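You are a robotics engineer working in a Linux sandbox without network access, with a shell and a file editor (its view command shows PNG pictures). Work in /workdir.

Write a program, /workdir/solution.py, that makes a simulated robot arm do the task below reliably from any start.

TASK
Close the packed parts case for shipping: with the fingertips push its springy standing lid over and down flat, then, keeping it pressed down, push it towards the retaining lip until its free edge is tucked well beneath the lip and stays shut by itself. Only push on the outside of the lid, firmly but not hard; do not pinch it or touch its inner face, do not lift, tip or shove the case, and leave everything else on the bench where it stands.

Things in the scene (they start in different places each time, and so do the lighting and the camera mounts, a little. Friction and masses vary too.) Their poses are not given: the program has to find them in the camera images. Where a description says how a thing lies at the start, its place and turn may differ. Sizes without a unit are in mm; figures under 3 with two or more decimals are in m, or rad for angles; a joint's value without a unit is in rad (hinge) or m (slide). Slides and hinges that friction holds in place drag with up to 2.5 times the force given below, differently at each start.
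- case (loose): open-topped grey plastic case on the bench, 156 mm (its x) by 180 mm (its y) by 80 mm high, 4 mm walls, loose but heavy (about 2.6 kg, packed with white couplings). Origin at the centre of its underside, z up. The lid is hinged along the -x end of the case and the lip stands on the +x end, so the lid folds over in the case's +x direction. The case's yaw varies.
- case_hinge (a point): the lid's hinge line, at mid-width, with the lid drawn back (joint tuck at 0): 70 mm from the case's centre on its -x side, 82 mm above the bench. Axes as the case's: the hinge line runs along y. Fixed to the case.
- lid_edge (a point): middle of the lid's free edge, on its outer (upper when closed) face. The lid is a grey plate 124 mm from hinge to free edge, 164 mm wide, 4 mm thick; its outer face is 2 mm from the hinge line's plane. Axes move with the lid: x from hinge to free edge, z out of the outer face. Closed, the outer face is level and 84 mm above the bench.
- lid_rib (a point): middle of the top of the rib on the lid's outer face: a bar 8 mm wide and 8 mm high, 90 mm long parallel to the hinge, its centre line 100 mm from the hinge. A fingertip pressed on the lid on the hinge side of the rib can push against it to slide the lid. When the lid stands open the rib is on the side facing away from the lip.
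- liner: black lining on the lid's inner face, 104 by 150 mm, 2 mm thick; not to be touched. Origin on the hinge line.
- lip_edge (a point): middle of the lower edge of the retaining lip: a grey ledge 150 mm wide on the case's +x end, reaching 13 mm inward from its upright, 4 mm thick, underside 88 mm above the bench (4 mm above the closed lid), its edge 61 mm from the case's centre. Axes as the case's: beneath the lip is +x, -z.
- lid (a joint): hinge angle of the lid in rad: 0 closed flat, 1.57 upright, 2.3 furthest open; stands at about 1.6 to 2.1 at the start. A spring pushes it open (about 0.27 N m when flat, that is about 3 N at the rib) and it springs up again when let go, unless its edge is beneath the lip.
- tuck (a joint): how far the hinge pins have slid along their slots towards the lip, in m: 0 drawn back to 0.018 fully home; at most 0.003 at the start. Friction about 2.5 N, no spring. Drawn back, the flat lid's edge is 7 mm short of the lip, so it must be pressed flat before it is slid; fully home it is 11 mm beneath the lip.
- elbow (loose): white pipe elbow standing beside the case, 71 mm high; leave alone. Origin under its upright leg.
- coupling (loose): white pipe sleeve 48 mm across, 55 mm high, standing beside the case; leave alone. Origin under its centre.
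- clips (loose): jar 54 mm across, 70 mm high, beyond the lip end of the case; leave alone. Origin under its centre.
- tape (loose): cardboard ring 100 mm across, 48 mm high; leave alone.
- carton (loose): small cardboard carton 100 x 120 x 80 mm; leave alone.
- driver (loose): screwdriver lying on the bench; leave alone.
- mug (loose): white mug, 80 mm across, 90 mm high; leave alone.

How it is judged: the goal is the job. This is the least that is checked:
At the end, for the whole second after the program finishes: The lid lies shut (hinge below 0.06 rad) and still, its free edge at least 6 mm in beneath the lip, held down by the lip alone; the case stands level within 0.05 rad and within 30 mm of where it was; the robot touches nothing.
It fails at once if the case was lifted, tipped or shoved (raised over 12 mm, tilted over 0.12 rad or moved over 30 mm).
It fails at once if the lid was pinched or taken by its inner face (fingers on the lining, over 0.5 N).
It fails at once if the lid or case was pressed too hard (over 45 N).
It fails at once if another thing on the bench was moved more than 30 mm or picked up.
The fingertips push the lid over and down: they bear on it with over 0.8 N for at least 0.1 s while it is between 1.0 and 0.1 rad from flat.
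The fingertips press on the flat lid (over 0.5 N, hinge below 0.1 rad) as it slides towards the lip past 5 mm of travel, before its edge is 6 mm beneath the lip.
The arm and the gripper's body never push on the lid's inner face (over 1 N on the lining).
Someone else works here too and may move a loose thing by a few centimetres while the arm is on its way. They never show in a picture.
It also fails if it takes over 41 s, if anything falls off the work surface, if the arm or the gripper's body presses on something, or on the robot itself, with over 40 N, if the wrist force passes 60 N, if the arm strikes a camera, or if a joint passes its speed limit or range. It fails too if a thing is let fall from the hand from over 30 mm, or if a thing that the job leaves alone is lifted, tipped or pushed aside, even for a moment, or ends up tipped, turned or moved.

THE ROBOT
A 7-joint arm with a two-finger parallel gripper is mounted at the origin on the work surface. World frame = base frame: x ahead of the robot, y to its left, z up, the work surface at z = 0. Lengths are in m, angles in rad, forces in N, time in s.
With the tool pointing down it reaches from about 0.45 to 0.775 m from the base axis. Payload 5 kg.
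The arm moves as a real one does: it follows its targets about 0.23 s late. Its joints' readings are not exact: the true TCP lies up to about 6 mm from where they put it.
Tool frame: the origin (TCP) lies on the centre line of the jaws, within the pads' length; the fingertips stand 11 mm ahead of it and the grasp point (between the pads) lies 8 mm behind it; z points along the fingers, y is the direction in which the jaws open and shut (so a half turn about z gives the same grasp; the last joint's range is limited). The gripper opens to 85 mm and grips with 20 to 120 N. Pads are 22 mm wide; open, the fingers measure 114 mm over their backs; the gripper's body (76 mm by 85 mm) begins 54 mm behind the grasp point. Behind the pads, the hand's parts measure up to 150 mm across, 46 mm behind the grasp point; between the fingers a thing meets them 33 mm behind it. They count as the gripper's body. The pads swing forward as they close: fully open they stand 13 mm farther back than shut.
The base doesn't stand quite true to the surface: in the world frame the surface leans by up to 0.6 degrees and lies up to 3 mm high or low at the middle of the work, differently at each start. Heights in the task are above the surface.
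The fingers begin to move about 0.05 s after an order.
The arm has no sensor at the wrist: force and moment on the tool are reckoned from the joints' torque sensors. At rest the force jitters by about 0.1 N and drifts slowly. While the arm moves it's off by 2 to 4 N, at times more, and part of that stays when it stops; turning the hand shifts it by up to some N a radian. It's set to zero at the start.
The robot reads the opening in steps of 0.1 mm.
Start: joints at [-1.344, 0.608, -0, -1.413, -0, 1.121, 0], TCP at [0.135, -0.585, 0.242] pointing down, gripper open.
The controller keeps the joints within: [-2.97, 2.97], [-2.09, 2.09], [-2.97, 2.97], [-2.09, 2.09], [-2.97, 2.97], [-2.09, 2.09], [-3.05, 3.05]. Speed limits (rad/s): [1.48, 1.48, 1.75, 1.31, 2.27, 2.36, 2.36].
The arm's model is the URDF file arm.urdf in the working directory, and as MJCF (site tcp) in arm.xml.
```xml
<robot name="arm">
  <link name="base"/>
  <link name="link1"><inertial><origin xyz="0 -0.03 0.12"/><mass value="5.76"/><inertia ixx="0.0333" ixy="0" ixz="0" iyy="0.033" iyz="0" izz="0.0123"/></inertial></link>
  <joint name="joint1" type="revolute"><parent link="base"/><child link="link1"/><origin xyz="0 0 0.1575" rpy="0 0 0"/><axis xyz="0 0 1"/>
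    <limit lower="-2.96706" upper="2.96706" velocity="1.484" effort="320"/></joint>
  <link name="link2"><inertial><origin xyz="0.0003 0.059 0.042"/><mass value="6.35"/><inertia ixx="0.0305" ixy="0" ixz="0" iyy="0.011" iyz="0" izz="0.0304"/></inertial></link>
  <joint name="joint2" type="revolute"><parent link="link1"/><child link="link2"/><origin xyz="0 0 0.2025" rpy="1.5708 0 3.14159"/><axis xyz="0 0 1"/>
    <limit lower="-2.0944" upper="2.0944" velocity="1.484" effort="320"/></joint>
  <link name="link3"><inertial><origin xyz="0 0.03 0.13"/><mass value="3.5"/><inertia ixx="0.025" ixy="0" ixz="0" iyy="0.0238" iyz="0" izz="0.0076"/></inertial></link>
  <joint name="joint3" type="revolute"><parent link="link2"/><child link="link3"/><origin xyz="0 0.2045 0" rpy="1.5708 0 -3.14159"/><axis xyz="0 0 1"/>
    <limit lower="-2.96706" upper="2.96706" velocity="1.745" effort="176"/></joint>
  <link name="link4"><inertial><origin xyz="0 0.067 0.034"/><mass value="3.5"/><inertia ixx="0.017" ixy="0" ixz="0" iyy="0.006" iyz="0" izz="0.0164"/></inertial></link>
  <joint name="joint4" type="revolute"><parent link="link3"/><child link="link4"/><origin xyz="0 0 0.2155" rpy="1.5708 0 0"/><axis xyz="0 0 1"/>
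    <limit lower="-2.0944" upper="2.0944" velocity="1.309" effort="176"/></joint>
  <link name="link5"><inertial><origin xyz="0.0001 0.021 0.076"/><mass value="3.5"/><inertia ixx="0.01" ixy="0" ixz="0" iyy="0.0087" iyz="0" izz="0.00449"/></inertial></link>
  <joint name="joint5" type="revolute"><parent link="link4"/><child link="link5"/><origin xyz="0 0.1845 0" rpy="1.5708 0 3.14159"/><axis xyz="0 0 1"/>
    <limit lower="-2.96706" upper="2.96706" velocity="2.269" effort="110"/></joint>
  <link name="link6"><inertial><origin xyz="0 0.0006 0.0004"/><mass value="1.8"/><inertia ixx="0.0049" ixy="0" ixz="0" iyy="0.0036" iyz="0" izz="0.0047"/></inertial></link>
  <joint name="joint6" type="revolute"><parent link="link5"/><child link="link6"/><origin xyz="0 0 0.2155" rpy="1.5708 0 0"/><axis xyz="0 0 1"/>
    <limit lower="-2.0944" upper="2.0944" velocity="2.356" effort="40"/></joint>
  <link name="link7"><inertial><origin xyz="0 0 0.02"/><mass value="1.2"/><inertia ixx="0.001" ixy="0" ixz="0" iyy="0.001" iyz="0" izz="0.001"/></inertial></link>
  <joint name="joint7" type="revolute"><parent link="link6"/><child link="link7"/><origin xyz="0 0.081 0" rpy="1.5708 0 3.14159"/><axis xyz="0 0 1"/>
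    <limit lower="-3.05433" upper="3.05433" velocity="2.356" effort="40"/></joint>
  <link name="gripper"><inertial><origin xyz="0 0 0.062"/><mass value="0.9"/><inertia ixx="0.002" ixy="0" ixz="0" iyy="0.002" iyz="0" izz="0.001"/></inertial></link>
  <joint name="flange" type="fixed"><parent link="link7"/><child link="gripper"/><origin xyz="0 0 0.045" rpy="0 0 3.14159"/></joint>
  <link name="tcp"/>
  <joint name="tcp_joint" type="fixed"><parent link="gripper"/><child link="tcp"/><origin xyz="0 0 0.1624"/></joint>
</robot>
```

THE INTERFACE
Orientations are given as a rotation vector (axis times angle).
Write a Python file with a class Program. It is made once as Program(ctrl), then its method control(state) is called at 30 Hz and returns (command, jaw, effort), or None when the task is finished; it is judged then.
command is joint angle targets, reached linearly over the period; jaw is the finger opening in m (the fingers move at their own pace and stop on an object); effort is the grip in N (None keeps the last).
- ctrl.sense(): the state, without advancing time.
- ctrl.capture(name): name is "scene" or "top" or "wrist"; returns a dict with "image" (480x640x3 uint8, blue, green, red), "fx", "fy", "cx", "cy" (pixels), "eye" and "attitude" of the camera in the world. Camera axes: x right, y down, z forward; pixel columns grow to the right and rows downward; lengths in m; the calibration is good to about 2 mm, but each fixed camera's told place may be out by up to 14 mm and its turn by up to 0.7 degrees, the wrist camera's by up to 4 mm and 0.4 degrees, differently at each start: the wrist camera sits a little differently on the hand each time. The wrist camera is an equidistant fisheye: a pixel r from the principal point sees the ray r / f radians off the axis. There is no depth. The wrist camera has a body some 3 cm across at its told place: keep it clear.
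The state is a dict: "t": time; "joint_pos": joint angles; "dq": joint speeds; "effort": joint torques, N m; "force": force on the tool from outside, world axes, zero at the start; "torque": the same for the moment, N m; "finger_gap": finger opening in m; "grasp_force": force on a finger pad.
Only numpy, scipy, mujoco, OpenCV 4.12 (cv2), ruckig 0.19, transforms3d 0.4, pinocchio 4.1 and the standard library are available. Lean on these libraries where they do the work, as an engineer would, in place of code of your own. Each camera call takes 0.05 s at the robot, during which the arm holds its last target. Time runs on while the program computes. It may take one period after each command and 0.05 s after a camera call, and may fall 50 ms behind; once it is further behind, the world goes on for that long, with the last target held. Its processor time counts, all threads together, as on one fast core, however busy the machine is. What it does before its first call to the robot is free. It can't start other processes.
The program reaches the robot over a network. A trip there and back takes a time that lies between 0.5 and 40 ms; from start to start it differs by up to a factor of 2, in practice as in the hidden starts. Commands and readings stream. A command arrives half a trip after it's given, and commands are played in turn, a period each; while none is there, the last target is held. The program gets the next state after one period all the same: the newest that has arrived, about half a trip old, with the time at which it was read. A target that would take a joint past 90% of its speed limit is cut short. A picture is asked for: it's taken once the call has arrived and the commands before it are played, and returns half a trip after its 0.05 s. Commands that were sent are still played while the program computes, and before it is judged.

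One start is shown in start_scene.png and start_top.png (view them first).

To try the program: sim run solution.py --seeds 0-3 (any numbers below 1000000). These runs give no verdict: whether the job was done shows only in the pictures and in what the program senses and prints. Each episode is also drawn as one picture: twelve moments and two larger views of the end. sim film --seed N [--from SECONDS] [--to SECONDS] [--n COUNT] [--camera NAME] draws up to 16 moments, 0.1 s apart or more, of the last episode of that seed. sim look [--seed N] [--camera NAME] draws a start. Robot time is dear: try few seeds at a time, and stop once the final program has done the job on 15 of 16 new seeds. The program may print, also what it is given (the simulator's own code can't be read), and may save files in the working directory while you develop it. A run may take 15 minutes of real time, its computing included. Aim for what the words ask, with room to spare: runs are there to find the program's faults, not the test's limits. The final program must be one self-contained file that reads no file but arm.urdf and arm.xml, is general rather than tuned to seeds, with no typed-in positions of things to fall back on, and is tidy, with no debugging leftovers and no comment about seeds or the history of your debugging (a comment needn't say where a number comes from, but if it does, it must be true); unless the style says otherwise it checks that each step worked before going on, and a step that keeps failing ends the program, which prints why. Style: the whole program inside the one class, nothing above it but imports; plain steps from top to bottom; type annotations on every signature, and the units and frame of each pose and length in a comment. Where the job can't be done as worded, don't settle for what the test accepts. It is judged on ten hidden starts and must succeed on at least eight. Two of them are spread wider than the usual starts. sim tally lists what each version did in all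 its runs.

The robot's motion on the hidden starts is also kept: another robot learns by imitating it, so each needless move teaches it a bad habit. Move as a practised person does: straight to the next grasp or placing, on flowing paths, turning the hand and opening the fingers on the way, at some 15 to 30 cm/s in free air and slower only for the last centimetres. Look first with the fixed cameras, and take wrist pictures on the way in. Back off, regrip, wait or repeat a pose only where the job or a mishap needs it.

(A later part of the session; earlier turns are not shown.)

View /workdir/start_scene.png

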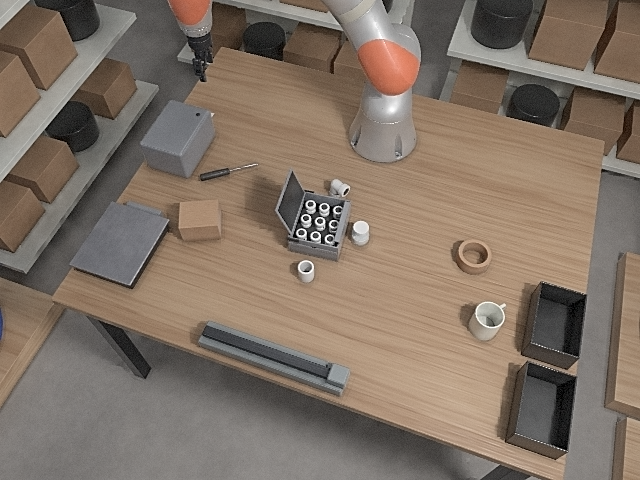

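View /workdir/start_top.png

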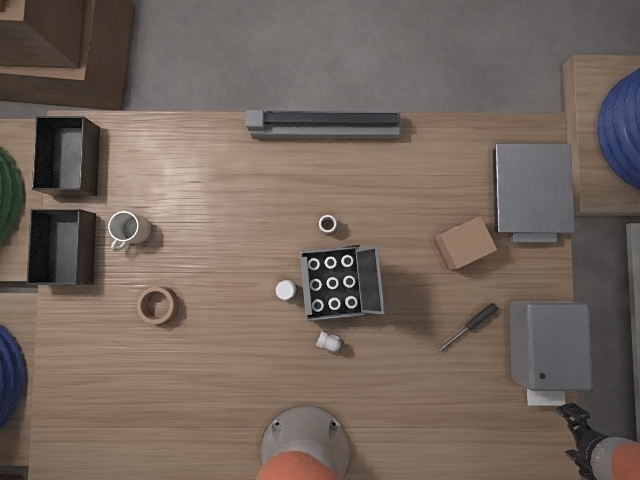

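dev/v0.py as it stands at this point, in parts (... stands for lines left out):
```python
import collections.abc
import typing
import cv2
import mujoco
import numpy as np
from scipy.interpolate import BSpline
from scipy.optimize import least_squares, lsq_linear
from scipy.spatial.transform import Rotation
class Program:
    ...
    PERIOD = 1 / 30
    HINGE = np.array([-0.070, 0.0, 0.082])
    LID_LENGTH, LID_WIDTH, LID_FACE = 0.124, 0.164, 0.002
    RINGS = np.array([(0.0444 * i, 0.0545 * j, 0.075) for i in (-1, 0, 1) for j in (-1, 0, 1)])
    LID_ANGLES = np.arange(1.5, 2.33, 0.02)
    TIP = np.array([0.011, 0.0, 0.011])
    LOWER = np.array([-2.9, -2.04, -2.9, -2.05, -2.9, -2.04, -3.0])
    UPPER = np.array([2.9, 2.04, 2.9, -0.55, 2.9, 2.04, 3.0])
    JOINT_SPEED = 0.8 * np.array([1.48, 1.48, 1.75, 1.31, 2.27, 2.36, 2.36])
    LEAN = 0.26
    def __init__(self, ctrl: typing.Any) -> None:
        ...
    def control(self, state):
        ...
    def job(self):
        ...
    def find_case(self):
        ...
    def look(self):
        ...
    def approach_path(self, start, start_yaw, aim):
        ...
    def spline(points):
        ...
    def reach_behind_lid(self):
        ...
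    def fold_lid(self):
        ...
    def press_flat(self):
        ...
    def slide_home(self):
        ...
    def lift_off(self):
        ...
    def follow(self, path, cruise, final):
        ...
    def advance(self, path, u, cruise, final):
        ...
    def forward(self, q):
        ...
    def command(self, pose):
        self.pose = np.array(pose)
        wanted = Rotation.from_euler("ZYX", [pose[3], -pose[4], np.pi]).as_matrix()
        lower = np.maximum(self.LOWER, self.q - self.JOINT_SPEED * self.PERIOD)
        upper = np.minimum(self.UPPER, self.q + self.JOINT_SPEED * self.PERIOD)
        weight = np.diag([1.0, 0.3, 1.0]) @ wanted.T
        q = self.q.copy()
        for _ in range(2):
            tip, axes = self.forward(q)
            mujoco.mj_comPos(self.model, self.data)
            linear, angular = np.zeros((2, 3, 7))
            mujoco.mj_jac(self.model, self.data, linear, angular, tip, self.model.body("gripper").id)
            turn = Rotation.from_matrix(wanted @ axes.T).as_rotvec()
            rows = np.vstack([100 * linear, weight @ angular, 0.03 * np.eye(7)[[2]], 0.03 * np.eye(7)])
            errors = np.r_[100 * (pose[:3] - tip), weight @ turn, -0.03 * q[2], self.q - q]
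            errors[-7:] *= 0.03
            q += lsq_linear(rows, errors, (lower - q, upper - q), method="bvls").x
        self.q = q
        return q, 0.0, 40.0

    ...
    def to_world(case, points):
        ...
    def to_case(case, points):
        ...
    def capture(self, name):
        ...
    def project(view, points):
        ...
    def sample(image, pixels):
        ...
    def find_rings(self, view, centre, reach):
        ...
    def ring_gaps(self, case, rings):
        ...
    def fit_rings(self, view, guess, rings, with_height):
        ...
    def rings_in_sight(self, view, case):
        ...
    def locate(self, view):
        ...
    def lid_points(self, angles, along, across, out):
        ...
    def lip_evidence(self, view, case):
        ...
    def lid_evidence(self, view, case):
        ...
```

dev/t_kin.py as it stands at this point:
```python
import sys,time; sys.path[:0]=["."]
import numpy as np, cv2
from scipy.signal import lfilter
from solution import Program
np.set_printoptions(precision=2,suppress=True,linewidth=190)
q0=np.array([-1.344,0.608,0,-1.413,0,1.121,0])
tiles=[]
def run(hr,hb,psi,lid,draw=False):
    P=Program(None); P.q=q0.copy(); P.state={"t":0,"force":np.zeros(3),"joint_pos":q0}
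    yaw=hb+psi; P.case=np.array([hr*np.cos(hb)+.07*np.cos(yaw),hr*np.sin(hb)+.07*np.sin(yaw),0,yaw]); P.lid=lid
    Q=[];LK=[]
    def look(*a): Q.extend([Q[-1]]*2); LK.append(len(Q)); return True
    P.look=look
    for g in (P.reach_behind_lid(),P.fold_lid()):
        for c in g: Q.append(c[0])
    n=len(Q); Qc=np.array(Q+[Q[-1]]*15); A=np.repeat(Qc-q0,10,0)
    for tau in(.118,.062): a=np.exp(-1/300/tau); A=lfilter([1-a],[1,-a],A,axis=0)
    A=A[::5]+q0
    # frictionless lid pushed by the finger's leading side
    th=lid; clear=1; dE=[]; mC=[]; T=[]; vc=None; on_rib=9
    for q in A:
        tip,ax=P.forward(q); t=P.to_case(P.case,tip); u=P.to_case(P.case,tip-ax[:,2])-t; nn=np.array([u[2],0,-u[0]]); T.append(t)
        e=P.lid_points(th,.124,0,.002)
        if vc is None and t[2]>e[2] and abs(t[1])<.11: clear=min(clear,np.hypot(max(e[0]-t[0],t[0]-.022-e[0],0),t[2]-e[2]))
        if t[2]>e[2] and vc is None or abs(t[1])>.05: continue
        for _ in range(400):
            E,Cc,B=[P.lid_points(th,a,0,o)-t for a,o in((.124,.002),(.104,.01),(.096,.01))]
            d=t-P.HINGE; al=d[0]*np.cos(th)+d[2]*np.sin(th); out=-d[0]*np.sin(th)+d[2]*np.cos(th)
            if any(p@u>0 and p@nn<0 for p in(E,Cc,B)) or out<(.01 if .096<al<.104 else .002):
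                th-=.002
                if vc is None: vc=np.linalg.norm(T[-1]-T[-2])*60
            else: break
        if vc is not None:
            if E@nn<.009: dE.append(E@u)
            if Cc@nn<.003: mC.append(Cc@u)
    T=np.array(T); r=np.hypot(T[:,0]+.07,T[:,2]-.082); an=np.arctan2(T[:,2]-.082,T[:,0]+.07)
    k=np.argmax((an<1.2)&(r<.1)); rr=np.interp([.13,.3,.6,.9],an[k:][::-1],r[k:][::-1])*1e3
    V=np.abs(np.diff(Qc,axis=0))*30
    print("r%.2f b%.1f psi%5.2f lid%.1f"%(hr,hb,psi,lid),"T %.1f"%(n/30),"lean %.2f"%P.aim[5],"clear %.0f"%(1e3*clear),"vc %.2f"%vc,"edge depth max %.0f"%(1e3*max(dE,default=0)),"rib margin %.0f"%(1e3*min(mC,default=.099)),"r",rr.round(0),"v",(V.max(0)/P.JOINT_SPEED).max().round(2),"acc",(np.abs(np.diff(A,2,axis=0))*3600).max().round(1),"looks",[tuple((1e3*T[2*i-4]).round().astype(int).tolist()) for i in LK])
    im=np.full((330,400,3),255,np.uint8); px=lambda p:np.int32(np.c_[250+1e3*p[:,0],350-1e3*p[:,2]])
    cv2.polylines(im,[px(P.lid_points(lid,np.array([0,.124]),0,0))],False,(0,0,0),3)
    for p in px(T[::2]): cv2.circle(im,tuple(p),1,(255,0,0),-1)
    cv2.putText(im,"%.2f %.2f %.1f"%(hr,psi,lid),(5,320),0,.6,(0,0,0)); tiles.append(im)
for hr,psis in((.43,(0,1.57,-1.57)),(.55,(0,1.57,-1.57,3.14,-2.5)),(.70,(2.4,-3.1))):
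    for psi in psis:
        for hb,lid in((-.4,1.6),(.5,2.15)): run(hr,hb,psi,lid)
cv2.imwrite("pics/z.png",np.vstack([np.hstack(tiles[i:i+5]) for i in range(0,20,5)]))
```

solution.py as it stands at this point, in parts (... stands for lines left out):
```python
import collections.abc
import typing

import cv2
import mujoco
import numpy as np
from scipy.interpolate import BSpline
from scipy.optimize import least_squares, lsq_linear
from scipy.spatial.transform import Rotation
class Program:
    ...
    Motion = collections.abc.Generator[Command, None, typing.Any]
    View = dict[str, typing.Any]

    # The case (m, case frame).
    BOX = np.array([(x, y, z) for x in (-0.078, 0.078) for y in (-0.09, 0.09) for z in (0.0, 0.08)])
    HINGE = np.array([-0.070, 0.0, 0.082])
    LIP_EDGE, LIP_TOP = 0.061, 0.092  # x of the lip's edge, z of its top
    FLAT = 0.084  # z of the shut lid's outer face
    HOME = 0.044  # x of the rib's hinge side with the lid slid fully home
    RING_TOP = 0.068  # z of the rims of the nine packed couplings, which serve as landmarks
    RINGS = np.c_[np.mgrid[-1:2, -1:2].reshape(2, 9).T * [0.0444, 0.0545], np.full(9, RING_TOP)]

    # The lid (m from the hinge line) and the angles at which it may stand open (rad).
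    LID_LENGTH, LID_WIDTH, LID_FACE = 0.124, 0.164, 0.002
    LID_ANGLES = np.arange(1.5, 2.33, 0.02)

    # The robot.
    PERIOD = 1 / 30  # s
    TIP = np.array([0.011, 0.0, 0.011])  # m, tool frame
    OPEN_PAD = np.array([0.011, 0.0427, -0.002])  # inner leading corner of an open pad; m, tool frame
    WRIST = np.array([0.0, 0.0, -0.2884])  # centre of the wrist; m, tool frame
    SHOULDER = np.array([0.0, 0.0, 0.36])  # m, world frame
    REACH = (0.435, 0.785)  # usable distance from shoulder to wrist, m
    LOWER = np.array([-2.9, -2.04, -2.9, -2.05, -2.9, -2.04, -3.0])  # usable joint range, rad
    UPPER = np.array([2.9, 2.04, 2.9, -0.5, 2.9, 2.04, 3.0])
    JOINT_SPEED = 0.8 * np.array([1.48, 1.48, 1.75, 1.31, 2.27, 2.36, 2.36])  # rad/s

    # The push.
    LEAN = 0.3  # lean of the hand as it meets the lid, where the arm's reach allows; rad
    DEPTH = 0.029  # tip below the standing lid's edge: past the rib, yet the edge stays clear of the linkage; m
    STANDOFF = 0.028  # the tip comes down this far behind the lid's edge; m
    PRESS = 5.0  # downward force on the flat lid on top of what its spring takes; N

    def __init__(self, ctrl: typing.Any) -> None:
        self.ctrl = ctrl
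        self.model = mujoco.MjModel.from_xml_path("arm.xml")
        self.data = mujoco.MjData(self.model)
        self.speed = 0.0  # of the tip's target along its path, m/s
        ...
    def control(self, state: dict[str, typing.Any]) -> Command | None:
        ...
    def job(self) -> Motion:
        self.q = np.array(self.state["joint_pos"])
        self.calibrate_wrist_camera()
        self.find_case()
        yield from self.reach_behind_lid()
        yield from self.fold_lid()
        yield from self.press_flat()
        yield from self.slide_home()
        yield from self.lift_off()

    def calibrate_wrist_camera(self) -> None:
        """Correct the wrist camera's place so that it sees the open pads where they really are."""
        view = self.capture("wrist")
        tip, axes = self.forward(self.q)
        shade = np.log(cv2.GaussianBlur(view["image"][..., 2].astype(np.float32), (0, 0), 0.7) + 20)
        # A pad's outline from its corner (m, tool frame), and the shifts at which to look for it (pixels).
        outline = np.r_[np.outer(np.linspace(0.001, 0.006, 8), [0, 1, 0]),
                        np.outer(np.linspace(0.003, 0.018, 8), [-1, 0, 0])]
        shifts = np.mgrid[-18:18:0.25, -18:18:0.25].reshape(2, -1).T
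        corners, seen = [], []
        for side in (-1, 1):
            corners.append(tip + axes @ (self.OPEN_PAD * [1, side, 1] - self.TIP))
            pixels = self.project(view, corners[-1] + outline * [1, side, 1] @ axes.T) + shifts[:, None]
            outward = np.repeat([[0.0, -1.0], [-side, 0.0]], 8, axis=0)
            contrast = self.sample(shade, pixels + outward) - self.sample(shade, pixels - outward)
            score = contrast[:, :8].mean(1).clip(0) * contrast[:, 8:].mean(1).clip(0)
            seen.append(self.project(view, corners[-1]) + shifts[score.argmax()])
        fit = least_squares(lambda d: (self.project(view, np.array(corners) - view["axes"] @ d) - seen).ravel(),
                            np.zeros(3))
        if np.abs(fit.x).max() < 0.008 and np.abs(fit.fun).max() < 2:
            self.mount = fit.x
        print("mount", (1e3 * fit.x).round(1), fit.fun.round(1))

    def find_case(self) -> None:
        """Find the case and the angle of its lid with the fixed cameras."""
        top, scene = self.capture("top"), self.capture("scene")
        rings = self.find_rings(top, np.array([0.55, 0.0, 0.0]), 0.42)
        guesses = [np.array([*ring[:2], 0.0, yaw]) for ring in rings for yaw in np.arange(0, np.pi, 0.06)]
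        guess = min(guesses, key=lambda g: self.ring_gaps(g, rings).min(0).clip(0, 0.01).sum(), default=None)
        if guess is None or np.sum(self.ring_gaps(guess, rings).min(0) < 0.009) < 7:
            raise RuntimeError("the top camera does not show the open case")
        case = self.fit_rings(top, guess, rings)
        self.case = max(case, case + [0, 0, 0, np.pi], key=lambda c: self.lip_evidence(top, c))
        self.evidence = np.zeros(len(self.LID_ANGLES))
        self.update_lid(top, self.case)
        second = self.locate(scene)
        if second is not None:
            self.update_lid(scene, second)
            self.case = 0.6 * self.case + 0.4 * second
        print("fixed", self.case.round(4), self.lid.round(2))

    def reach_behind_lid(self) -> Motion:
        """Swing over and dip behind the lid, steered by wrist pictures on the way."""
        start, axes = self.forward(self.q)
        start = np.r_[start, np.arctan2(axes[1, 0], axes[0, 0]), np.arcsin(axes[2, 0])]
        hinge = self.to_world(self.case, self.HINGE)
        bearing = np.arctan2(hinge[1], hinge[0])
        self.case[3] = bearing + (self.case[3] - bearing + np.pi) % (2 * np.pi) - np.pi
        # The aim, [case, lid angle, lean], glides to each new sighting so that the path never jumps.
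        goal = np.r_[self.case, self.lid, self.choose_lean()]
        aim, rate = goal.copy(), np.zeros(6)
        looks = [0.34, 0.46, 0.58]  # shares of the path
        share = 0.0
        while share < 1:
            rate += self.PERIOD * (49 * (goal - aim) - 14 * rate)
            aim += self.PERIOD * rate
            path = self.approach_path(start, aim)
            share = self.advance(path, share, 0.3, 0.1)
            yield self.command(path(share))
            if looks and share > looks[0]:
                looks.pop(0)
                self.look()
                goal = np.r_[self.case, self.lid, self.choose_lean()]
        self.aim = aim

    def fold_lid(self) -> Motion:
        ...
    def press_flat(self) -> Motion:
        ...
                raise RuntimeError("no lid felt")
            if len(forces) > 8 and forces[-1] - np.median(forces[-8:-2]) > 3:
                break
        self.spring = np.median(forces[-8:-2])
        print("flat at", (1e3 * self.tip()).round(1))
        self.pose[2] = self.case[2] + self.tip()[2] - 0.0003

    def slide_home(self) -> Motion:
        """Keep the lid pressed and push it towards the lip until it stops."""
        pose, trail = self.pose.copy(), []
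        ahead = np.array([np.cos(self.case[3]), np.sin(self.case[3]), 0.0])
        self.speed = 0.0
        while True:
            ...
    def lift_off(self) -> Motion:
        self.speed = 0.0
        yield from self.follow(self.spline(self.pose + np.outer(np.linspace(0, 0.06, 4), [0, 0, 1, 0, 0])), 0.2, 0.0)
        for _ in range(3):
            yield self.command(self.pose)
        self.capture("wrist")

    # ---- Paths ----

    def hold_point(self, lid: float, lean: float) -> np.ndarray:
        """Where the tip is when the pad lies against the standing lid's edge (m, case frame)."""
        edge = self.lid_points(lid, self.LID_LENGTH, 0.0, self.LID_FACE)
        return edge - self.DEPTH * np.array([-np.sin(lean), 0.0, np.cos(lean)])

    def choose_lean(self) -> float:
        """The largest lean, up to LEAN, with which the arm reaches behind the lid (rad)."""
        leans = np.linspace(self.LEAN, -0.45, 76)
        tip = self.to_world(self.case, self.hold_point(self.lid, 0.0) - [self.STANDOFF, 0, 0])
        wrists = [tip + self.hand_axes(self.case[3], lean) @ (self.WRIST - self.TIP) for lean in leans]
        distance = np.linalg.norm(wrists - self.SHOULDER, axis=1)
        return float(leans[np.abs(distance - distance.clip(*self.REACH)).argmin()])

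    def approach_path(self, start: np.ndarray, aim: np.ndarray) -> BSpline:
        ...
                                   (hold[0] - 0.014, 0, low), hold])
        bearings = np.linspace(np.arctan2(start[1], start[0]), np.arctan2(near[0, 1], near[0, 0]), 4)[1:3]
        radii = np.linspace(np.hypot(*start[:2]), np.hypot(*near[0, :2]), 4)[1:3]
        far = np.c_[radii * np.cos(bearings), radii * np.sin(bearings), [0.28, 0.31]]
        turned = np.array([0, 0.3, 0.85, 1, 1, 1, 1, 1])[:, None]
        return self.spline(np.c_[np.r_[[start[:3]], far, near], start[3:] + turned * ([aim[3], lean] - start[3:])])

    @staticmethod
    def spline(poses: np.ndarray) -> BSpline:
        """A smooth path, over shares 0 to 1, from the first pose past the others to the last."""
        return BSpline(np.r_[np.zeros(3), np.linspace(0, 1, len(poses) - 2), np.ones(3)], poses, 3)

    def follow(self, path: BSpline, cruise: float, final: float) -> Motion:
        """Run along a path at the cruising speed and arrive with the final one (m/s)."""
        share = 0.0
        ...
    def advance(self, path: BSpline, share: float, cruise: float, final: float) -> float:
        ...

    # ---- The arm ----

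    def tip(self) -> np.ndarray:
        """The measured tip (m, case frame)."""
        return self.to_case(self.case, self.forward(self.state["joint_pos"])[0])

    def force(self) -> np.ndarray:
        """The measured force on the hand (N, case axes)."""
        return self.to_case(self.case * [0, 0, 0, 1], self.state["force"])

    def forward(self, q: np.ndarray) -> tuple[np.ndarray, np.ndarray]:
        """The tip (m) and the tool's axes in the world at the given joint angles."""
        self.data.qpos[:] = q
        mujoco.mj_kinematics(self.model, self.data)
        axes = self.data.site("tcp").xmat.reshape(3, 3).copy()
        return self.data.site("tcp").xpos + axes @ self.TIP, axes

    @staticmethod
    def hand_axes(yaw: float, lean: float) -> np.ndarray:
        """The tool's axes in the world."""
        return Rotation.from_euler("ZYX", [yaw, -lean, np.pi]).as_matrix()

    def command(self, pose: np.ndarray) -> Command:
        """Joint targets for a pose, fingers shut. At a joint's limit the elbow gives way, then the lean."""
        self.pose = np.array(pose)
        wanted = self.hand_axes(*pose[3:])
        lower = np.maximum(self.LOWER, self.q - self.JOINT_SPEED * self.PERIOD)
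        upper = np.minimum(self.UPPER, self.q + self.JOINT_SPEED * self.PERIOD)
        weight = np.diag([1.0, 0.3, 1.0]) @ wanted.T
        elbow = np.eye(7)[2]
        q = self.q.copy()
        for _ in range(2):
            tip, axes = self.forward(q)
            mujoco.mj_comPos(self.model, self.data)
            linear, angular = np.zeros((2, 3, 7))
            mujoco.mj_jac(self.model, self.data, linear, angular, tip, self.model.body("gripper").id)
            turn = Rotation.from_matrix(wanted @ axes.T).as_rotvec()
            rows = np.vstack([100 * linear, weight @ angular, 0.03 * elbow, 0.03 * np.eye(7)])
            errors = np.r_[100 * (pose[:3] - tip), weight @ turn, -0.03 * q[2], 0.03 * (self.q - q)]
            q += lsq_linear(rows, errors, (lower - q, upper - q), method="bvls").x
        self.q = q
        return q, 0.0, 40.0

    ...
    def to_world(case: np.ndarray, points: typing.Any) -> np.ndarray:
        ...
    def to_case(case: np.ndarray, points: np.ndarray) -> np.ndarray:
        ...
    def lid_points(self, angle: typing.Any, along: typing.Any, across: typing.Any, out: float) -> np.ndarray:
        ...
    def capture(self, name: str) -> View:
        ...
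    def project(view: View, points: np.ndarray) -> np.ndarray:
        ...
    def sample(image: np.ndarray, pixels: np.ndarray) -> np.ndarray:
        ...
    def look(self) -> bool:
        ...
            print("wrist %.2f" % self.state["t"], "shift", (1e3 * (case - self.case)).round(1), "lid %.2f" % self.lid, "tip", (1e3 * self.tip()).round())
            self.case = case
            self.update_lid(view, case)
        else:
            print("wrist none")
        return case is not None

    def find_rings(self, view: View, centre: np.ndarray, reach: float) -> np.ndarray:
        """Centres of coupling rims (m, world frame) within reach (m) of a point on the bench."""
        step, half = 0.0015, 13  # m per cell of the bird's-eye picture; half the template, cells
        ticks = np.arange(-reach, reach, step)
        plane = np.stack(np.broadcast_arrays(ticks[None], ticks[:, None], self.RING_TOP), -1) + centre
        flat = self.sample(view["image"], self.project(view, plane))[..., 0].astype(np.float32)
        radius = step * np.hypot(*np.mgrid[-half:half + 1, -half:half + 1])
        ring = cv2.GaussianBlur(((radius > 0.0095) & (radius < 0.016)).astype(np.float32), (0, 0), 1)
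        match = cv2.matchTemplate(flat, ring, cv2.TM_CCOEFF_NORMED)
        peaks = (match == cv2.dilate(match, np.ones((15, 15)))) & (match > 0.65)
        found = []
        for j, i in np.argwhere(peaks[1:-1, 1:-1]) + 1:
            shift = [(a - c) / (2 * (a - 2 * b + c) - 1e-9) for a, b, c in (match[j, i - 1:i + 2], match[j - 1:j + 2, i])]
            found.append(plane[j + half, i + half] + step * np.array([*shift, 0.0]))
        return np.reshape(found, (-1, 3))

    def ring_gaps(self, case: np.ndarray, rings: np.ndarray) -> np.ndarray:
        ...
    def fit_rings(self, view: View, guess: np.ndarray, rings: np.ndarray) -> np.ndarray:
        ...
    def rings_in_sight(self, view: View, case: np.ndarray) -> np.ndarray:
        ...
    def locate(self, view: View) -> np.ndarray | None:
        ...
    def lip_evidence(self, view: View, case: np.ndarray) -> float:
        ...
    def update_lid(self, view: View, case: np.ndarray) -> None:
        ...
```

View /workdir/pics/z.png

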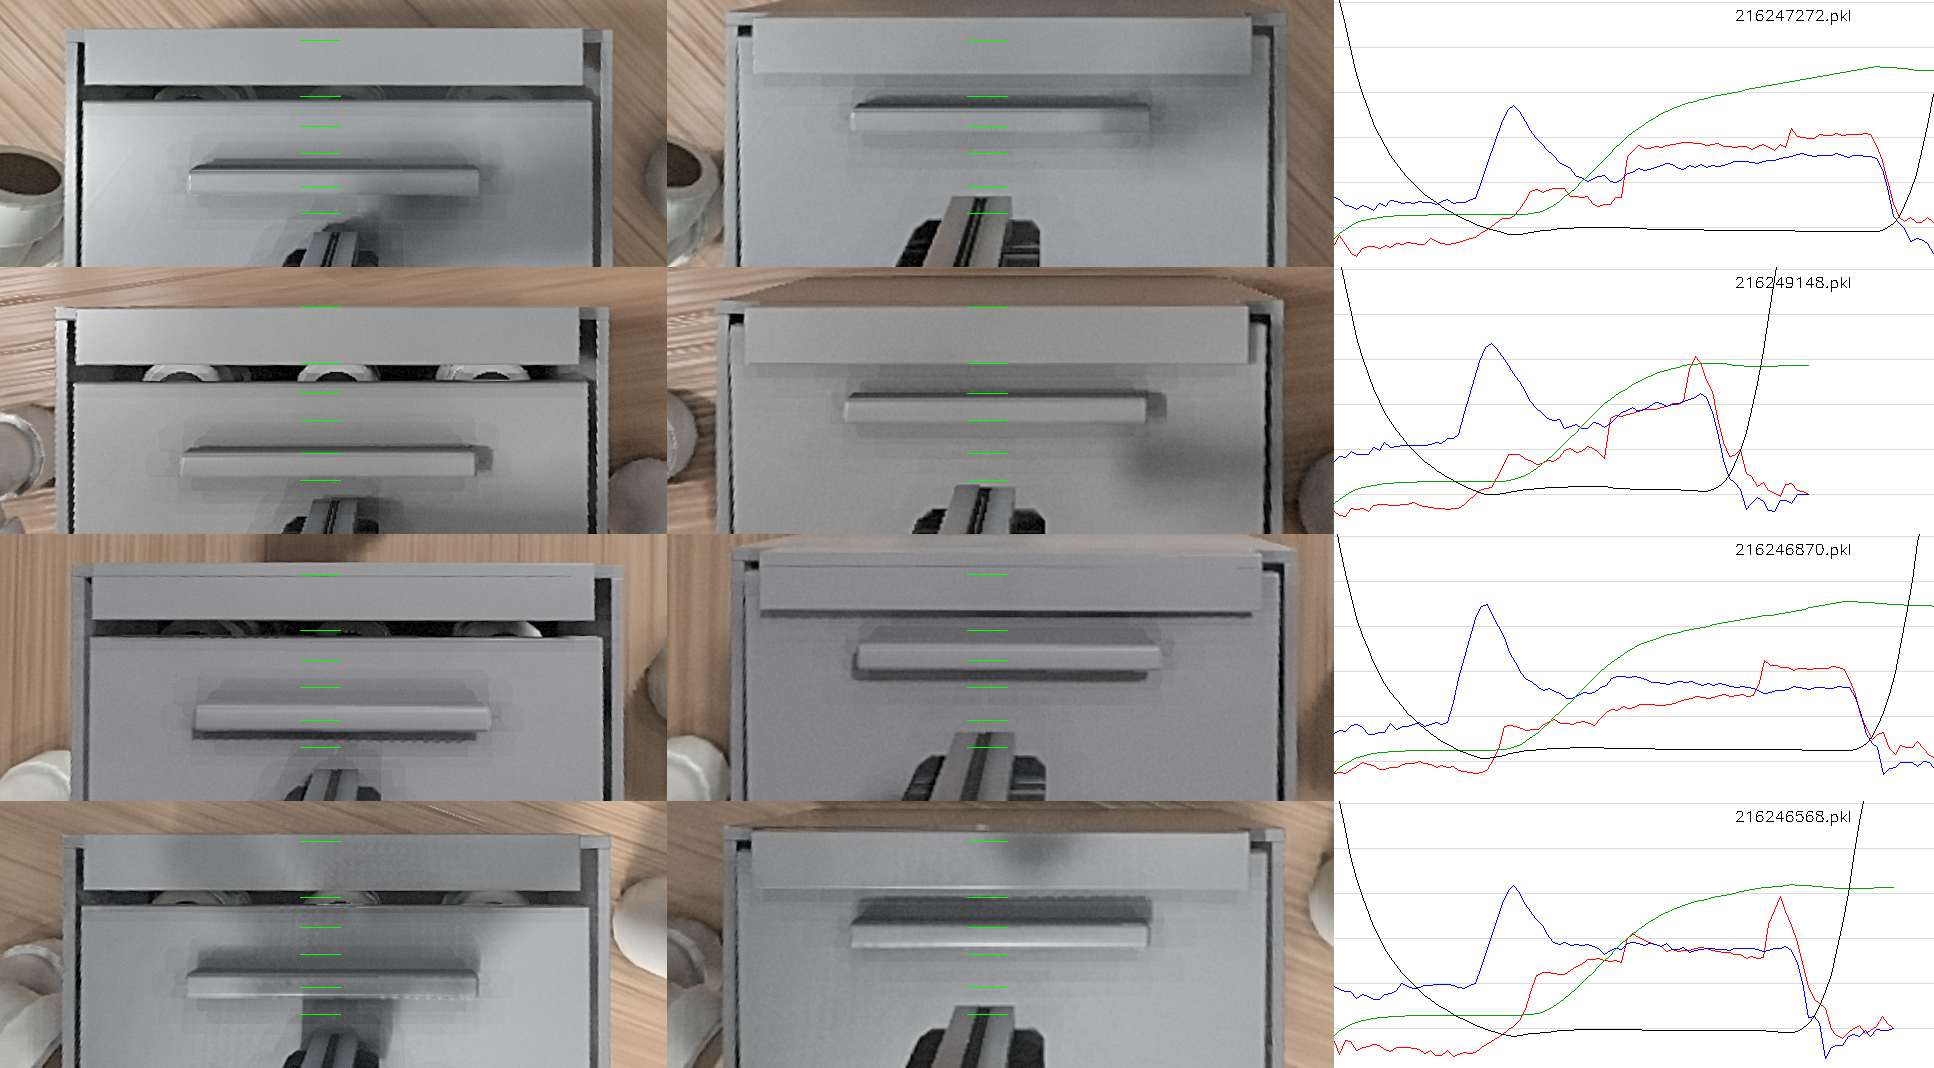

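```bash
cd /workdir; cat > dev/f2.py <<'E'
import sys,pickle,glob,cv2,numpy as np; sys.path[:0]=["."]
from solution import Program
np.set_printoptions(precision=1,suppress=True,linewidth=220,floatmode="fixed")
for f in sorted(glob.glob("logs/*.pkl"))[1:]:
    L=pickle.load(open(f,"rb")); case=L["rows"][-1]["case"]
    class C:
        def capture(s,n): return s.v
    c=C(); P=Program(c); P.OPEN_PAD=np.array([.0095,.0427,-.0028]); P.q=L["rows"][0]["joint_pos"]; c.v=L["views"][0][2]; P.calibrate_wrist_camera()
    R=L["rows"]; F=np.array([P.to_case(case*[0,0,0,1],r["force"]) for r in R]); st=[r["step"] for r in R]
    a=st.index("fold_lid"); b=st.index("press_flat")+8
    hp=[np.linalg.norm(F[i]-np.median(F[i-15:i],0)) for i in range(20,b)]
    print(f,"hp approach %.1f fold %.1f"%(max(hp[:a-40]),max(hp[a-40:])),"range",np.ptp(F[a-10:b],axis=0))
    for n,k,v in L["views"][-2:]:
        c.v=v; v=P.capture("wrist")
        for s in(-1,1):
            X,Y=np.meshgrid(np.arange(58,84,1.),s*np.arange(70,92,.5),indexing="ij")
            im=P.sample(v["image"],P.project(v,P.to_world(case,np.dstack([X/1e3,Y/1e3,X*0+.085]))))[...,1]
            p=cv2.dilate(im,np.ones((1,10)))[:,6:-6].min(1)
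            print("   ",int(np.median(im[:,:6])),np.round(100*(p/np.median(im[:,:6]))).astype(int))
E
python3 dev/f2.py
```

```text
mount [ 0.0  2.4 -2.2] [ 0.0 -0.5  0.0  0.5]
logs/216246568.pkl hp approach 3.0 fold 4.6 range [8.0 3.0 6.2]
    135 [ 48  49  45  70  70  67  70  69  71  68  70  67  67  64  66  64  53 101 101 101 104  91 117 113 113 107]
    148 [34 34 36 36 88 84 84 87 86 86 86 84 86 85 88 88 86 87 83 86 91 78 80 78 82 83]
    166 [92 92 91 92 90 90 92 90 92 94 93 94 96 96 69 48 39 40 76 72 73 59 64 64 62 64]
    136 [85 89 85 82 85 82 82 81 82 82 80 82 87 86 79 73 82 72 79 92 91 71 53 75 76 84]
mount [0.1 0.6 2.0] [ 0.0 -0.5  0.0  0.5]
logs/216246870.pkl hp approach 2.8 fold 5.4 range [5.9 5.6 7.1]
    153 [ 25  27  26  23  40  38  37  42  38  32  42  36  44  38  29  28  41  31 101  96  97  97  94  91  93  93]
    142 [38 39 37 32 39 97 96 96 95 94 94 96 96 94 94 93 95 96 82 95 96 94 95 96 98 96]
    142 [ 96  97  90  92  60  46  94  98  98  99  99 101  99  97  99  97  96 101  79  21  24  73  97  94  89 108]
    136 [87 85 84 85 65 61 68 88 89 93 91 92 90 89 88 89 92 93 93 84 85 74 95 93 93 90]
mount [ 2.7 -1.0  0.3] [ 0.0 -0.3  0.0  0.3]
logs/216247272.pkl hp approach 2.9 fold 4.6 range [7.6 3.7 7.5]
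    163 [42 40 41 39 46 69 72 75 72 74 56 48 45 42 39 39 37 37 64 71 71 71 70 71 69 71]
    180 [ 35  36  33  32  27 102 103 102 104 100 102 101  98  98  99 101  99  99  84  96  96  94  92  87  87  87]
    126 [88 89 88 89 85 85 81 84 83 83 85 85 83 84 81 87 86 87 89 51 40 38 76 77 79 77]
    173 [ 98  99  97  92  94  95  94  97  98  97 102 101 101  99 102 102 101  99  92  64  72  83  86 103  92  83]
mount [-0.4 -1.8 -0.9] [-0.0  0.4 -0.0 -0.3]
logs/216249148.pkl hp approach 4.3 fold 3.2 range [5.6 3.4 5.1]
    151 [72 69 58 53 33 28 23 25 24 21 23 21 23 22 17 70 69 70 73 78 80 85 89 91 93 93]
    188 [ 40 107 100 101 101 102 101 102 103 103 104 105 105 106 106  99 107 108  73  87  83  82  73  70  70  83]
    148 [68 71 69 68 72 66 70 68 66 70 74 76 73 13 18 21 64 66 64 62 68 57 52 53 55 61]
    158 [ 91 101 101  99  97  97  99  98  97  99 103 102  70  63  78  47 101  98  68  64  66  68  68  89  85  80]
```

```bash
cd /workdir; cp solution.py dev/v1.py; cat > dev/edit1.py <<'E'
s=open("solution.py").read()
def between(a,b,new):
    global s
    i=s.index(a); j=s.index(b,i); s=s[:i]+new+s[j:]
def rep(a,b):
    global s
    assert s.count(a)==1,a; s=s.replace(a,b)
rep("import collections.abc\n","import collections\nimport collections.abc\n")
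rep("""    FLAT = 0.084 ""","""    END_WALL, RIM = 0.074, 0.080  # x of the inside of the wall under the lip, z of the walls' top
    FLAT = 0.084 """)
rep("""np.array([0.011, 0.0427, -0.002])  # inner leading corner of an open pad; m, tool frame""",
    """np.array([0.0095, 0.0427, -0.0028])  # inner leading corner of an open pad as pictured; m, tool frame""")
between("    PRESS = 5.0","    # ---- Paths ----",'''    PRESS = 3.5  # downward force on the flat lid on top of what its spring takes; N
    JAM = 9.0  # a sudden change of force that the lid's spring cannot explain; N
    ATTEMPTS = 3

    def __init__(self, ctrl: typing.Any) -> None:
        self.ctrl = ctrl
        self.model = mujoco.MjModel.from_xml_path("arm.xml")
        self.data = mujoco.MjData(self.model)
        self.state: dict[str, typing.Any] = {}
        self.forces: collections.deque[np.ndarray] = collections.deque(maxlen=15)  # latest readings; N, world axes
        self.q = np.zeros(7)  # joint targets last sent, rad
        self.pose = np.zeros(5)  # the pose they stand for
        self.speed = 0.0  # of the tip's target along its path, m/s
        self.mount = np.zeros(3)  # correction to the wrist camera's told place; m, camera frame
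        self.case = np.zeros(4)
        self.lid = 0.0  # the angle at which the lid stands open, rad
        self.evidence = np.zeros(len(self.LID_ANGLES))  # for each of LID_ANGLES, summed over all views
        self.spring = 0.0  # upward force reading with the lid held just short of flat, N
        self.steps = self.job()

    def control(self, state: dict[str, typing.Any]) -> Command | None:
        self.state = state
        self.forces.append(np.array(state["force"]))
        try:
            return next(self.steps, None)
        except RuntimeError as reason:
            print(f"Stopped: {reason}.")
            return None

    # ---- The job ----

    def job(self) -> Motion:
        """The whole task. A step that did not work raises RuntimeError; the hand then backs off and starts over."""
        self.q = np.array(self.state["joint_pos"])
        self.calibrate_wrist_camera()
        self.find_case()
        for attempt in range(1, self.ATTEMPTS + 1):
            try:
                aim = yield from self.reach_behind_lid()
                yield from self.fold_lid(aim)
                for _ in range(2):
                    yield from self.press_flat()
                    rib = yield from self.slide_home()
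                    yield from self.lift_off()
                    depth = self.check_shut(rib)
                    if depth > 0.008:
                        break
                break
            except RuntimeError as reason:
                print(f"Attempt {attempt} failed: {reason}.")
                yield from self.back_off()
        else:
            raise RuntimeError("every attempt failed")
        if depth <= 0.008:
            raise RuntimeError(f"the lid will go only {1000 * depth:.0f} mm beneath the lip")
        print(f"The lid is shut, its edge about {1000 * depth:.0f} mm beneath the lip.")

@@CAL@@
    def reach_behind_lid(self) -> Motion:
        """Swing over and dip behind the lid, steered by wrist pictures on the way. Returns the aim it ended with."""
        tip, axes = self.forward(self.q)
        start = np.r_[tip, self.unwind(np.arctan2(axes[1, 0], axes[0, 0]), tip), np.arcsin(axes[2, 0])]
        self.case[3] = self.unwind(self.case[3], self.to_world(self.case, self.HINGE))
        # The aim, [case, lid angle], glides to each new sighting so that the path never jumps.
        aim, rate = np.r_[self.case, self.lid], np.zeros(5)
        looks, seen = [0.34, 0.46, 0.58], False  # shares of the path at which to take a picture
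        share = 0.0
        while share < 1:
            error = np.r_[self.case, self.lid] - aim
            rate += self.PERIOD * (49 * error - 14 * rate)
            aim += self.PERIOD * rate
            # If the case has been moved, the hand does not go down past the lid's edge until it has caught up.
            astray = np.linalg.norm(error * [1, 1, 1, 0.15, 0.12])  # m at the lid's edge
            cruise = np.interp(astray, [0.008, 0.02], [0.3, 0.005]) if share > 0.55 else 0.3
            path = self.approach_path(start, aim)
            share = self.advance(path, share, cruise, 0.1)
            yield self.command(path(share))
            if looks and share > looks[0]:
                looks.pop(0)
                seen |= self.look()
            if not looks and not seen:
                raise RuntimeError("the wrist camera does not show the open case")
            if not looks:
                self.check_not_jammed()
        return aim

    def fold_lid(self, aim: np.ndarray) -> Motion:
        """Carry the lid round its hinge until it is nearly flat."""
        lid, lean = aim[4], self.pose[4]
        upright = min(lid - 0.1, np.pi / 2 + lean)
        rising = [self.hold_point(angle, lean) for angle in np.linspace(lid, upright, 2 + int((lid - upright) / 0.12))]
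        # From there the tip spirals in towards the hinge, so that its friction keeps the lid drawn back.
        x, _, z = rising[-1] - self.HINGE
        share = np.linspace(0, 1, 15)[1:]
        radius = np.interp(share ** 2, [0, 1], [np.hypot(x, z), 0.087])
        falling = self.lid_points(np.interp(share, [0, 1], [np.arctan2(z, x), 0.14]), radius, 0.0, 0.0)
        points = np.r_[rising, falling]
        cases = np.linspace(aim[:4], self.case, len(points))
        points = [self.to_world(case, point) for case, point in zip(cases, points)]
        leans = lean * np.r_[np.ones(len(rising)), 1 - share]
        for command in self.follow(self.spline(np.c_[points, cases[:, 3], leans]), 0.15, 0.025):
            yield command
            self.check_not_jammed()

    def press_flat(self) -> Motion:
        """Press the lid down on the case, and take a close look at how far off the lip is."""
        yield from self.touch_down()
        if self.tip()[2] > self.FLAT + 0.004:
            print("The lid stopped short of flat: drawing it back off the lip.")
            yield from self.drag(self.tip()[0] - 0.014, 3 * self.PRESS)
            yield from self.touch_down()
        if self.tip()[2] > self.FLAT + 0.004:
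            raise RuntimeError("the lid will not lie flat")
        print("flat at", (1e3 * self.tip()).round(1))
        self.sight_end_wall(self.capture("wrist"))

    def slide_home(self) -> Motion:
        """Keep the lid pressed and push it home. Returns where the tip, and so the rib, got to (m, world frame).

        The push ends by position: the case would slide on the bench before the end stop could be felt.
        """
        yield from self.drag(self.HOME, self.PRESS)
        if self.tip()[0] < self.HOME - 0.003:
            raise RuntimeError("the lid will not slide")
        print("home at", (1e3 * self.tip()).round(1))
        return self.to_world(self.case, self.tip())

    def lift_off(self) -> Motion:
        """Lift the fingertips straight off the lid, then a little back from the rib."""
        x, y, z = self.to_case(self.case, self.pose[:3])
        yield from self.move_past([(x, y, z + 0.02), (x, y, z + 0.04), (x - 0.005, y, z + 0.06)])
        for _ in range(3):  # the arm trails its targets
            yield self.command(self.pose)

    def check_shut(self, rib: np.ndarray) -> float:
        """Check that the lid has stayed down. Returns how far its edge is beneath the lip (m)."""
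        view = self.capture("wrist")
        rings = self.find_rings(view, self.case[:3], 0.1)
        if len(rings) >= 2:
            raise RuntimeError("the lid sprang open again")
        self.sight_end_wall(view)
        return min(self.to_case(self.case, rib)[0], self.HOME) + self.RIB_TO_EDGE - self.LIP_EDGE

    def back_off(self) -> Motion:
        """After a mishap, leave the lid backwards and upwards."""
        self.pose[:3] = self.to_world(self.case, self.tip())
        x, y, z = self.tip()
        yield from self.move_past([(x - 0.02, y, z + 0.005), (x - 0.035, y, z + 0.04), (x - 0.035, y, max(z + 0.06, 0.28))])

    # ---- Contact ----

    def check_not_jammed(self) -> None:
        if np.linalg.norm(self.forces[-1] - np.median(self.forces, axis=0)) > self.JAM:
            raise RuntimeError("the hand met more than the lid's spring")

    def touch_down(self) -> Motion:
        """Lower the tip, ever more slowly, until it is felt to stop."""
        pose = self.pose.copy()
        while True:
            target = self.to_case(self.case, pose[:3])[2] - self.FLAT  # m above the flat lid
            if target < -0.008:
                raise RuntimeError("the fingertips are not on the lid")
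            pose[2] -= self.PERIOD * np.interp(target, [0.0, 0.007], [0.007, 0.025])
            yield self.command(pose)
            before = np.median(np.array(self.forces)[-8:-2, 2])
            if self.forces[-1][2] - before > (3 if self.tip()[2] < self.FLAT + 0.002 else 6):
                break
        self.spring = before
        pose[2] = self.case[2] + self.tip()[2] - 0.0002
        yield self.command(pose)

    def drag(self, goal: float, press: float) -> Motion:
        """Move the tip along the lid to a goal (m, case x) while pressing on it (N on top of the spring)."""
        pose, speed, waited = self.pose.copy(), 0.0, 0.0
        ahead = np.array([np.cos(self.case[3]), np.sin(self.case[3]), 0.0])
        while abs(goal - self.tip()[0]) > 0.001 and waited < 0.6:
            left = goal - self.to_case(self.case, pose[:3])[0]
            speed = min(speed + 0.2 * self.PERIOD, np.sqrt(0.3 * abs(left)), 0.04)
            pose[:3] += ahead * np.clip(left, -speed * self.PERIOD, speed * self.PERIOD)
            pose[2] += self.PERIOD * np.clip(0.0002 * (self.forces[-1][2] - self.spring - press), -0.003, 0.003)
            waited += self.PERIOD * (abs(left) < 1e-4)
            yield self.command(pose)
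            if abs((self.forces[-1] - self.forces[0]) @ ahead) > 25:
                raise RuntimeError("the lid is blocked")

''')
v1=open("dev/v1.py").read()
cal=v1[v1.index("    def calibrate_wrist_camera"):v1.index("    def reach_behind_lid")]
rep("@@CAL@@\n",cal)
rep("        self.evidence = np.zeros(len(self.LID_ANGLES))\n        self.update_lid(top","        self.update_lid(top")
rep("    LID_ANGLES = ","    RIB_TO_EDGE = 0.028  # from the rib's hinge side to the free edge\n    LID_ANGLES = ")
between("    def choose_lean","    @staticmethod\n    def spline",'''    def choose_lean(self, case: np.ndarray, point: typing.Any) -> float:
        """The largest lean (rad), up to LEAN, with which the tip reaches a point (m, case frame)."""
        leans = np.linspace(self.LEAN, -0.45, 750)
        back, up = self.TIP_TO_WRIST
        c, s = np.cos(leans), np.sin(leans)
        wrists = self.to_world(case, np.c_[-back * c - up * s, 0 * s, up * c - back * s] + point)
        distance = np.linalg.norm(wrists - self.SHOULDER, axis=1)
        return float(leans[np.abs(distance - distance.clip(*self.REACH)).argmin()])

    def approach_path(self, start: np.ndarray, aim: np.ndarray) -> BSpline:
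        """Poses from the start in an arch round the base, down behind the lid and forward on to it."""
        edge = self.lid_points(aim[4], self.LID_LENGTH, 0.0, self.LID_FACE)
        over = np.array([edge[0] - self.STANDOFF, 0.0, 0.31])
        lean_over, lean = self.choose_lean(aim, over), self.choose_lean(aim, edge - [self.STANDOFF, 0, self.DEPTH])
        hold = self.hold_point(aim[4], lean)
        behind, low = min(edge[0], hold[0]) - self.STANDOFF, hold[2] - 0.004
        near = self.to_world(aim, [over, (behind, 0, edge[2] + 0.02), (behind, 0, low), (hold[0] - 0.014, 0, low), hold])
        bearings = np.linspace(np.arctan2(start[1], start[0]), np.arctan2(near[0, 1], near[0, 0]), 4)[1:3]
        radii = np.linspace(np.hypot(*start[:2]), np.hypot(*near[0, :2]), 4)[1:3]
        far = np.c_[radii * np.cos(bearings), radii * np.sin(bearings), [0.28, 0.31]]
        turned = np.array([0, 0.3, 0.85, 1, 1, 1, 1, 1])
        yaws = start[3] + turned * (aim[3] - start[3])
        leans = np.r_[start[4] + turned[:4] * (lean_over - start[4]), np.full(4, lean)]
        return self.spline(np.c_[np.r_[[start[:3]], far, near], yaws, leans])

    @staticmethod
    def unwind(yaw: float, point: np.ndarray) -> float:
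        """The same yaw (rad), counted so that the last joint can give it with the hand over a point (m, world)."""
        bearing = np.arctan2(point[1], point[0])
        return float(bearing + (yaw - bearing + np.pi) % (2 * np.pi) - np.pi)

    def move_past(self, points: list[tuple[float, float, float]]) -> Motion:
        """From rest, move the tip past three or more points (m, case frame) and stop at the last."""
        poses = [np.r_[point, self.pose[3:]] for point in self.to_world(self.case, points)]
        self.speed = 0.0
        yield from self.follow(self.spline(np.array([self.pose, *poses])), 0.2, 0.0)

''')
rep("""    WRIST = np.array([0.0, 0.0, -0.2884])  # centre of the wrist; m, tool frame\n""","""    TIP_TO_WRIST = (0.011, 0.2994)  # m back and up from the tip to the centre of the wrist, hand upright\n""")
between("    def force(self)","    def forward","")
between("    @staticmethod\n    def hand_axes","    def command","")
rep("self.hand_axes(*pose[3:])",'Rotation.from_euler("ZYX", [pose[3], -pose[4], np.pi]).as_matrix()')
rep("    def find_rings(",'''    def sight_end_wall(self, view: View) -> None:
        """Correct the case along its x from a close view: the dark slots beside the flat lid end at the wall."""
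        step = 0.00025  # m
        shifts = np.arange(-0.008, 0.016, step)
        shade = np.zeros(len(shifts))
        for side in (-1, 1):
            y, x = np.meshgrid(side * np.arange(0.079, 0.087, 0.0005), self.END_WALL + shifts)
            slot = self.to_world(self.case, np.dstack([x, y, np.full_like(x, self.RIM)]))
            shade += np.sort(self.sample(view["image"], self.project(view, slot))[..., 1], axis=1)[:, :3].mean(1) / 2
        rise = np.convolve(np.log(shade + 20), np.r_[np.ones(6), 0, -np.ones(6)] / 6, "valid")
        print("wall %.2f rise %.2f" % (1e3 * shifts[rise.argmax() + 6], rise.max()))
        if rise.max() > 0.3:
            self.case[:3] = self.to_world(self.case, [shifts[rise.argmax() + 6], 0.0, 0.0])

    def find_rings(''')
open("solution.py","w").write(s)
E
python3 dev/edit1.py; cat > dev/f3.py <<'E'
import sys,pickle,glob,cv2,numpy as np; sys.path[:0]=["."]
from solution import Program
np.set_printoptions(precision=1,suppress=True,linewidth=220,floatmode="fixed")
for f in sorted(glob.glob("logs/*.pkl"))[1:5]:
    L=pickle.load(open(f,"rb")); case=L["rows"][-1]["case"]
    class C:
        def capture(s,n): return s.v
    c=C(); P=Program(c); P.q=L["rows"][0]["joint_pos"]; c.v=L["views"][0][2]; P.calibrate_wrist_camera()
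    R=L["rows"]; print(f)
    P.case=case+[0,0,.00075,0]
    S=[r for r in R if r["step"]=="slide_home"]
    x=np.array([P.to_case(case,P.forward(r["joint_pos"])[0])[0]*1e3 for r in S]); F=np.array([-P.to_case(case*[0,0,0,1],r["force"])[0] for r in S])
    k=np.argmax(np.diff(F)*(x[1:]>40)); print("  stop felt between",x[k-1:k+2]-44,F[k-1:k+2])
    for n,k,v in L["views"][-2:]:
        c.v=v; v=P.capture("wrist"); P.case=case+[0,0,.00075,0]
        X,Y=np.meshgrid(np.arange(55,72,.25),np.arange(-65,65,1.),indexing="ij")
        p=np.median(P.sample(v["image"],P.project(v,P.to_world(P.case,np.dstack([X/1e3,Y/1e3,X*0+.092]))))[...,1],1)
        print("  lip",X[np.diff(p).argmax(),0]+.125-61,"rings",len(P.find_rings(v,P.case[:3],.1)),end=" "); P.sight_end_wall(v)
E
python3 dev/f3.py; sed -i 's/P.aim\[5\]/LEAN/; s/for g in (P.reach_behind_lid(),P.fold_lid()):/def both():\n        a=yield from P.reach_behind_lid(); globals()["LEAN"]=P.pose[4]; yield from P.fold_lid(a)\n    P.forces.append(np.zeros(3))\n    for g in (both(),):/' dev/t_kin.py; python3 dev/t_kin.py | cut -c1-140
```

```text
mount [ 0.0  2.4 -2.2] [ 0.0 -0.5  0.0  0.5]
logs/216246568.pkl
  stop felt between [1.0 1.2 1.3] [1.1 1.2 4.8]
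  lip 0.625 rings 0 wall 0.50 rise 0.83
  lip 1.125 rings 0 wall 1.00 rise 0.97
mount [0.1 0.6 2.0] [ 0.0 -0.5  0.0  0.5]
logs/216246870.pkl
  stop felt between [1.9 2.1 2.2] [ 8.6 10.1 12.5]
  lip 1.625 rings 0 wall 1.50 rise 1.16
  lip 4.875 rings 0 wall 4.50 rise 1.13
mount [ 2.7 -1.0  0.3] [ 0.0 -0.3  0.0  0.3]
logs/216247272.pkl
  stop felt between [1.9 2.1 2.3] [4.5 4.2 6.4]
  lip 2.125 rings 0 wall 1.75 rise 1.11
  lip 5.375 rings 0 wall 5.25 rise 1.17
mount [-0.4 -1.8 -0.9] [-0.0  0.4 -0.0 -0.3]
logs/216249148.pkl
  stop felt between [-2.9 -2.5 -2.1] [ 9.6  9.7 10.1]
  lip -1.875 rings 0 wall -1.50 rise 0.97
  lip -1.375 rings 0 wall -1.50 rise 1.67
r0.43 b-0.4 psi 0.00 lid1.6 T 4.4 lean -0.11 clear 30 vc 0.09 edge depth max 30 rib margin 9 r [87. 87. 89. 91.] v 0.53 acc 2.4 looks [(-77,
r0.43 b0.5 psi 0.00 lid2.1 T 6.0 lean -0.36 clear 36 vc 0.11 edge depth max 32 rib margin 9 r [87. 87. 90. 92.] v 0.68 acc 3.3 looks [(-165,
r0.43 b-0.4 psi 1.57 lid1.6 T 4.3 lean 0.30 clear 27 vc 0.09 edge depth max 0 rib margin 7 r [87. 87. 90. 93.] v 0.88 acc 3.7 looks [(-191, 
r0.43 b0.5 psi 1.57 lid2.1 T 5.8 lean 0.30 clear 27 vc 0.11 edge depth max 30 rib margin 6 r [87. 86. 88. 90.] v 0.68 acc 2.5 looks [(-297, 
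r0.43 b-0.4 psi-1.57 lid1.6 T 4.5 lean 0.30 clear 26 vc 0.09 edge depth max 0 rib margin 7 r [87. 87. 90. 93.] v 0.73 acc 4.2 looks [(-7, 24
r0.43 b0.5 psi-1.57 lid2.1 T 6.4 lean 0.30 clear 27 vc 0.12 edge depth max 30 rib margin 5 r [87. 86. 88. 90.] v 0.65 acc 2.9 looks [(-11, 2
r0.55 b-0.4 psi 0.00 lid1.6 T 4.4 lean 0.28 clear 26 vc 0.09 edge depth max 0 rib margin 7 r [87. 88. 91. 94.] v 0.68 acc 2.2 looks [(-103, 
r0.55 b0.5 psi 0.00 lid2.1 T 6.2 lean 0.06 clear 27 vc 0.11 edge depth max 31 rib margin 6 r [87. 87. 89. 91.] v 0.62 acc 2.7 looks [(-193, 
r0.55 b-0.4 psi 1.57 lid1.6 T 4.4 lean 0.30 clear 27 vc 0.09 edge depth max 0 rib margin 7 r [87. 87. 90. 93.] v 0.85 acc 3.2 looks [(-203, 
r0.55 b0.5 psi 1.57 lid2.1 T 6.2 lean 0.30 clear 27 vc 0.10 edge depth max 30 rib margin 5 r [87. 86. 88. 90.] v 0.59 acc 2.1 looks [(-312, 
r0.55 b-0.4 psi-1.57 lid1.6 T 4.6 lean 0.30 clear 26 vc 0.09 edge depth max 0 rib margin 7 r [87. 87. 90. 93.] v 0.66 acc 3.5 looks [(3, -2,
r0.55 b0.5 psi-1.57 lid2.1 T 6.7 lean 0.30 clear 26 vc 0.12 edge depth max 30 rib margin 5 r [87. 86. 88. 90.] v 0.55 acc 2.3 looks [(10, -2
r0.55 b-0.4 psi 3.14 lid1.6 T 5.1 lean 0.30 clear 27 vc 0.09 edge depth max 0 rib margin 7 r [87. 87. 90. 93.] v 1.0 acc 6.1 looks [(-89, 10
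r0.55 b0.5 psi 3.14 lid2.1 T 6.7 lean 0.30 clear 27 vc 0.11 edge depth max 30 rib margin 5 r [87. 86. 87. 89.] v 0.86 acc 4.7 looks [(-106, 
r0.55 b-0.4 psi-2.50 lid1.6 T 4.6 lean 0.30 clear 27 vc 0.09 edge depth max 0 rib margin 7 r [87. 87. 90. 93.] v 0.94 acc 4.2 looks [(-28, 8
r0.55 b0.5 psi-2.50 lid2.1 T 6.8 lean 0.30 clear 27 vc 0.10 edge depth max 30 rib margin 5 r [87. 86. 88. 90.] v 0.7 acc 2.2 looks [(-22, 11
r0.70 b-0.4 psi 2.40 lid1.6 T 4.8 lean 0.19 clear 27 vc 0.09 edge depth max 0 rib margin 8 r [87. 87. 89. 92.] v 0.85 acc 3.2 looks [(-147, 
r0.70 b0.5 psi 2.40 lid2.1 T 6.9 lean -0.02 clear 28 vc 0.12 edge depth max 31 rib margin 7 r [87. 87. 89. 91.] v 0.57 acc 1.9 looks [(-212,
r0.70 b-0.4 psi-3.10 lid1.6 T 4.8 lean 0.11 clear 27 vc 0.08 edge depth max 0 rib margin 8 r [87. 87. 89. 91.] v 1.0 acc 6.5 looks [(-55, 11
r0.70 b0.5 psi-3.10 lid2.1 T 7.2 lean -0.10 clear 30 vc 0.11 edge depth max 31 rib margin 8 r [87. 87. 89. 91.] v 0.91 acc 5.7 looks [(-66,
```

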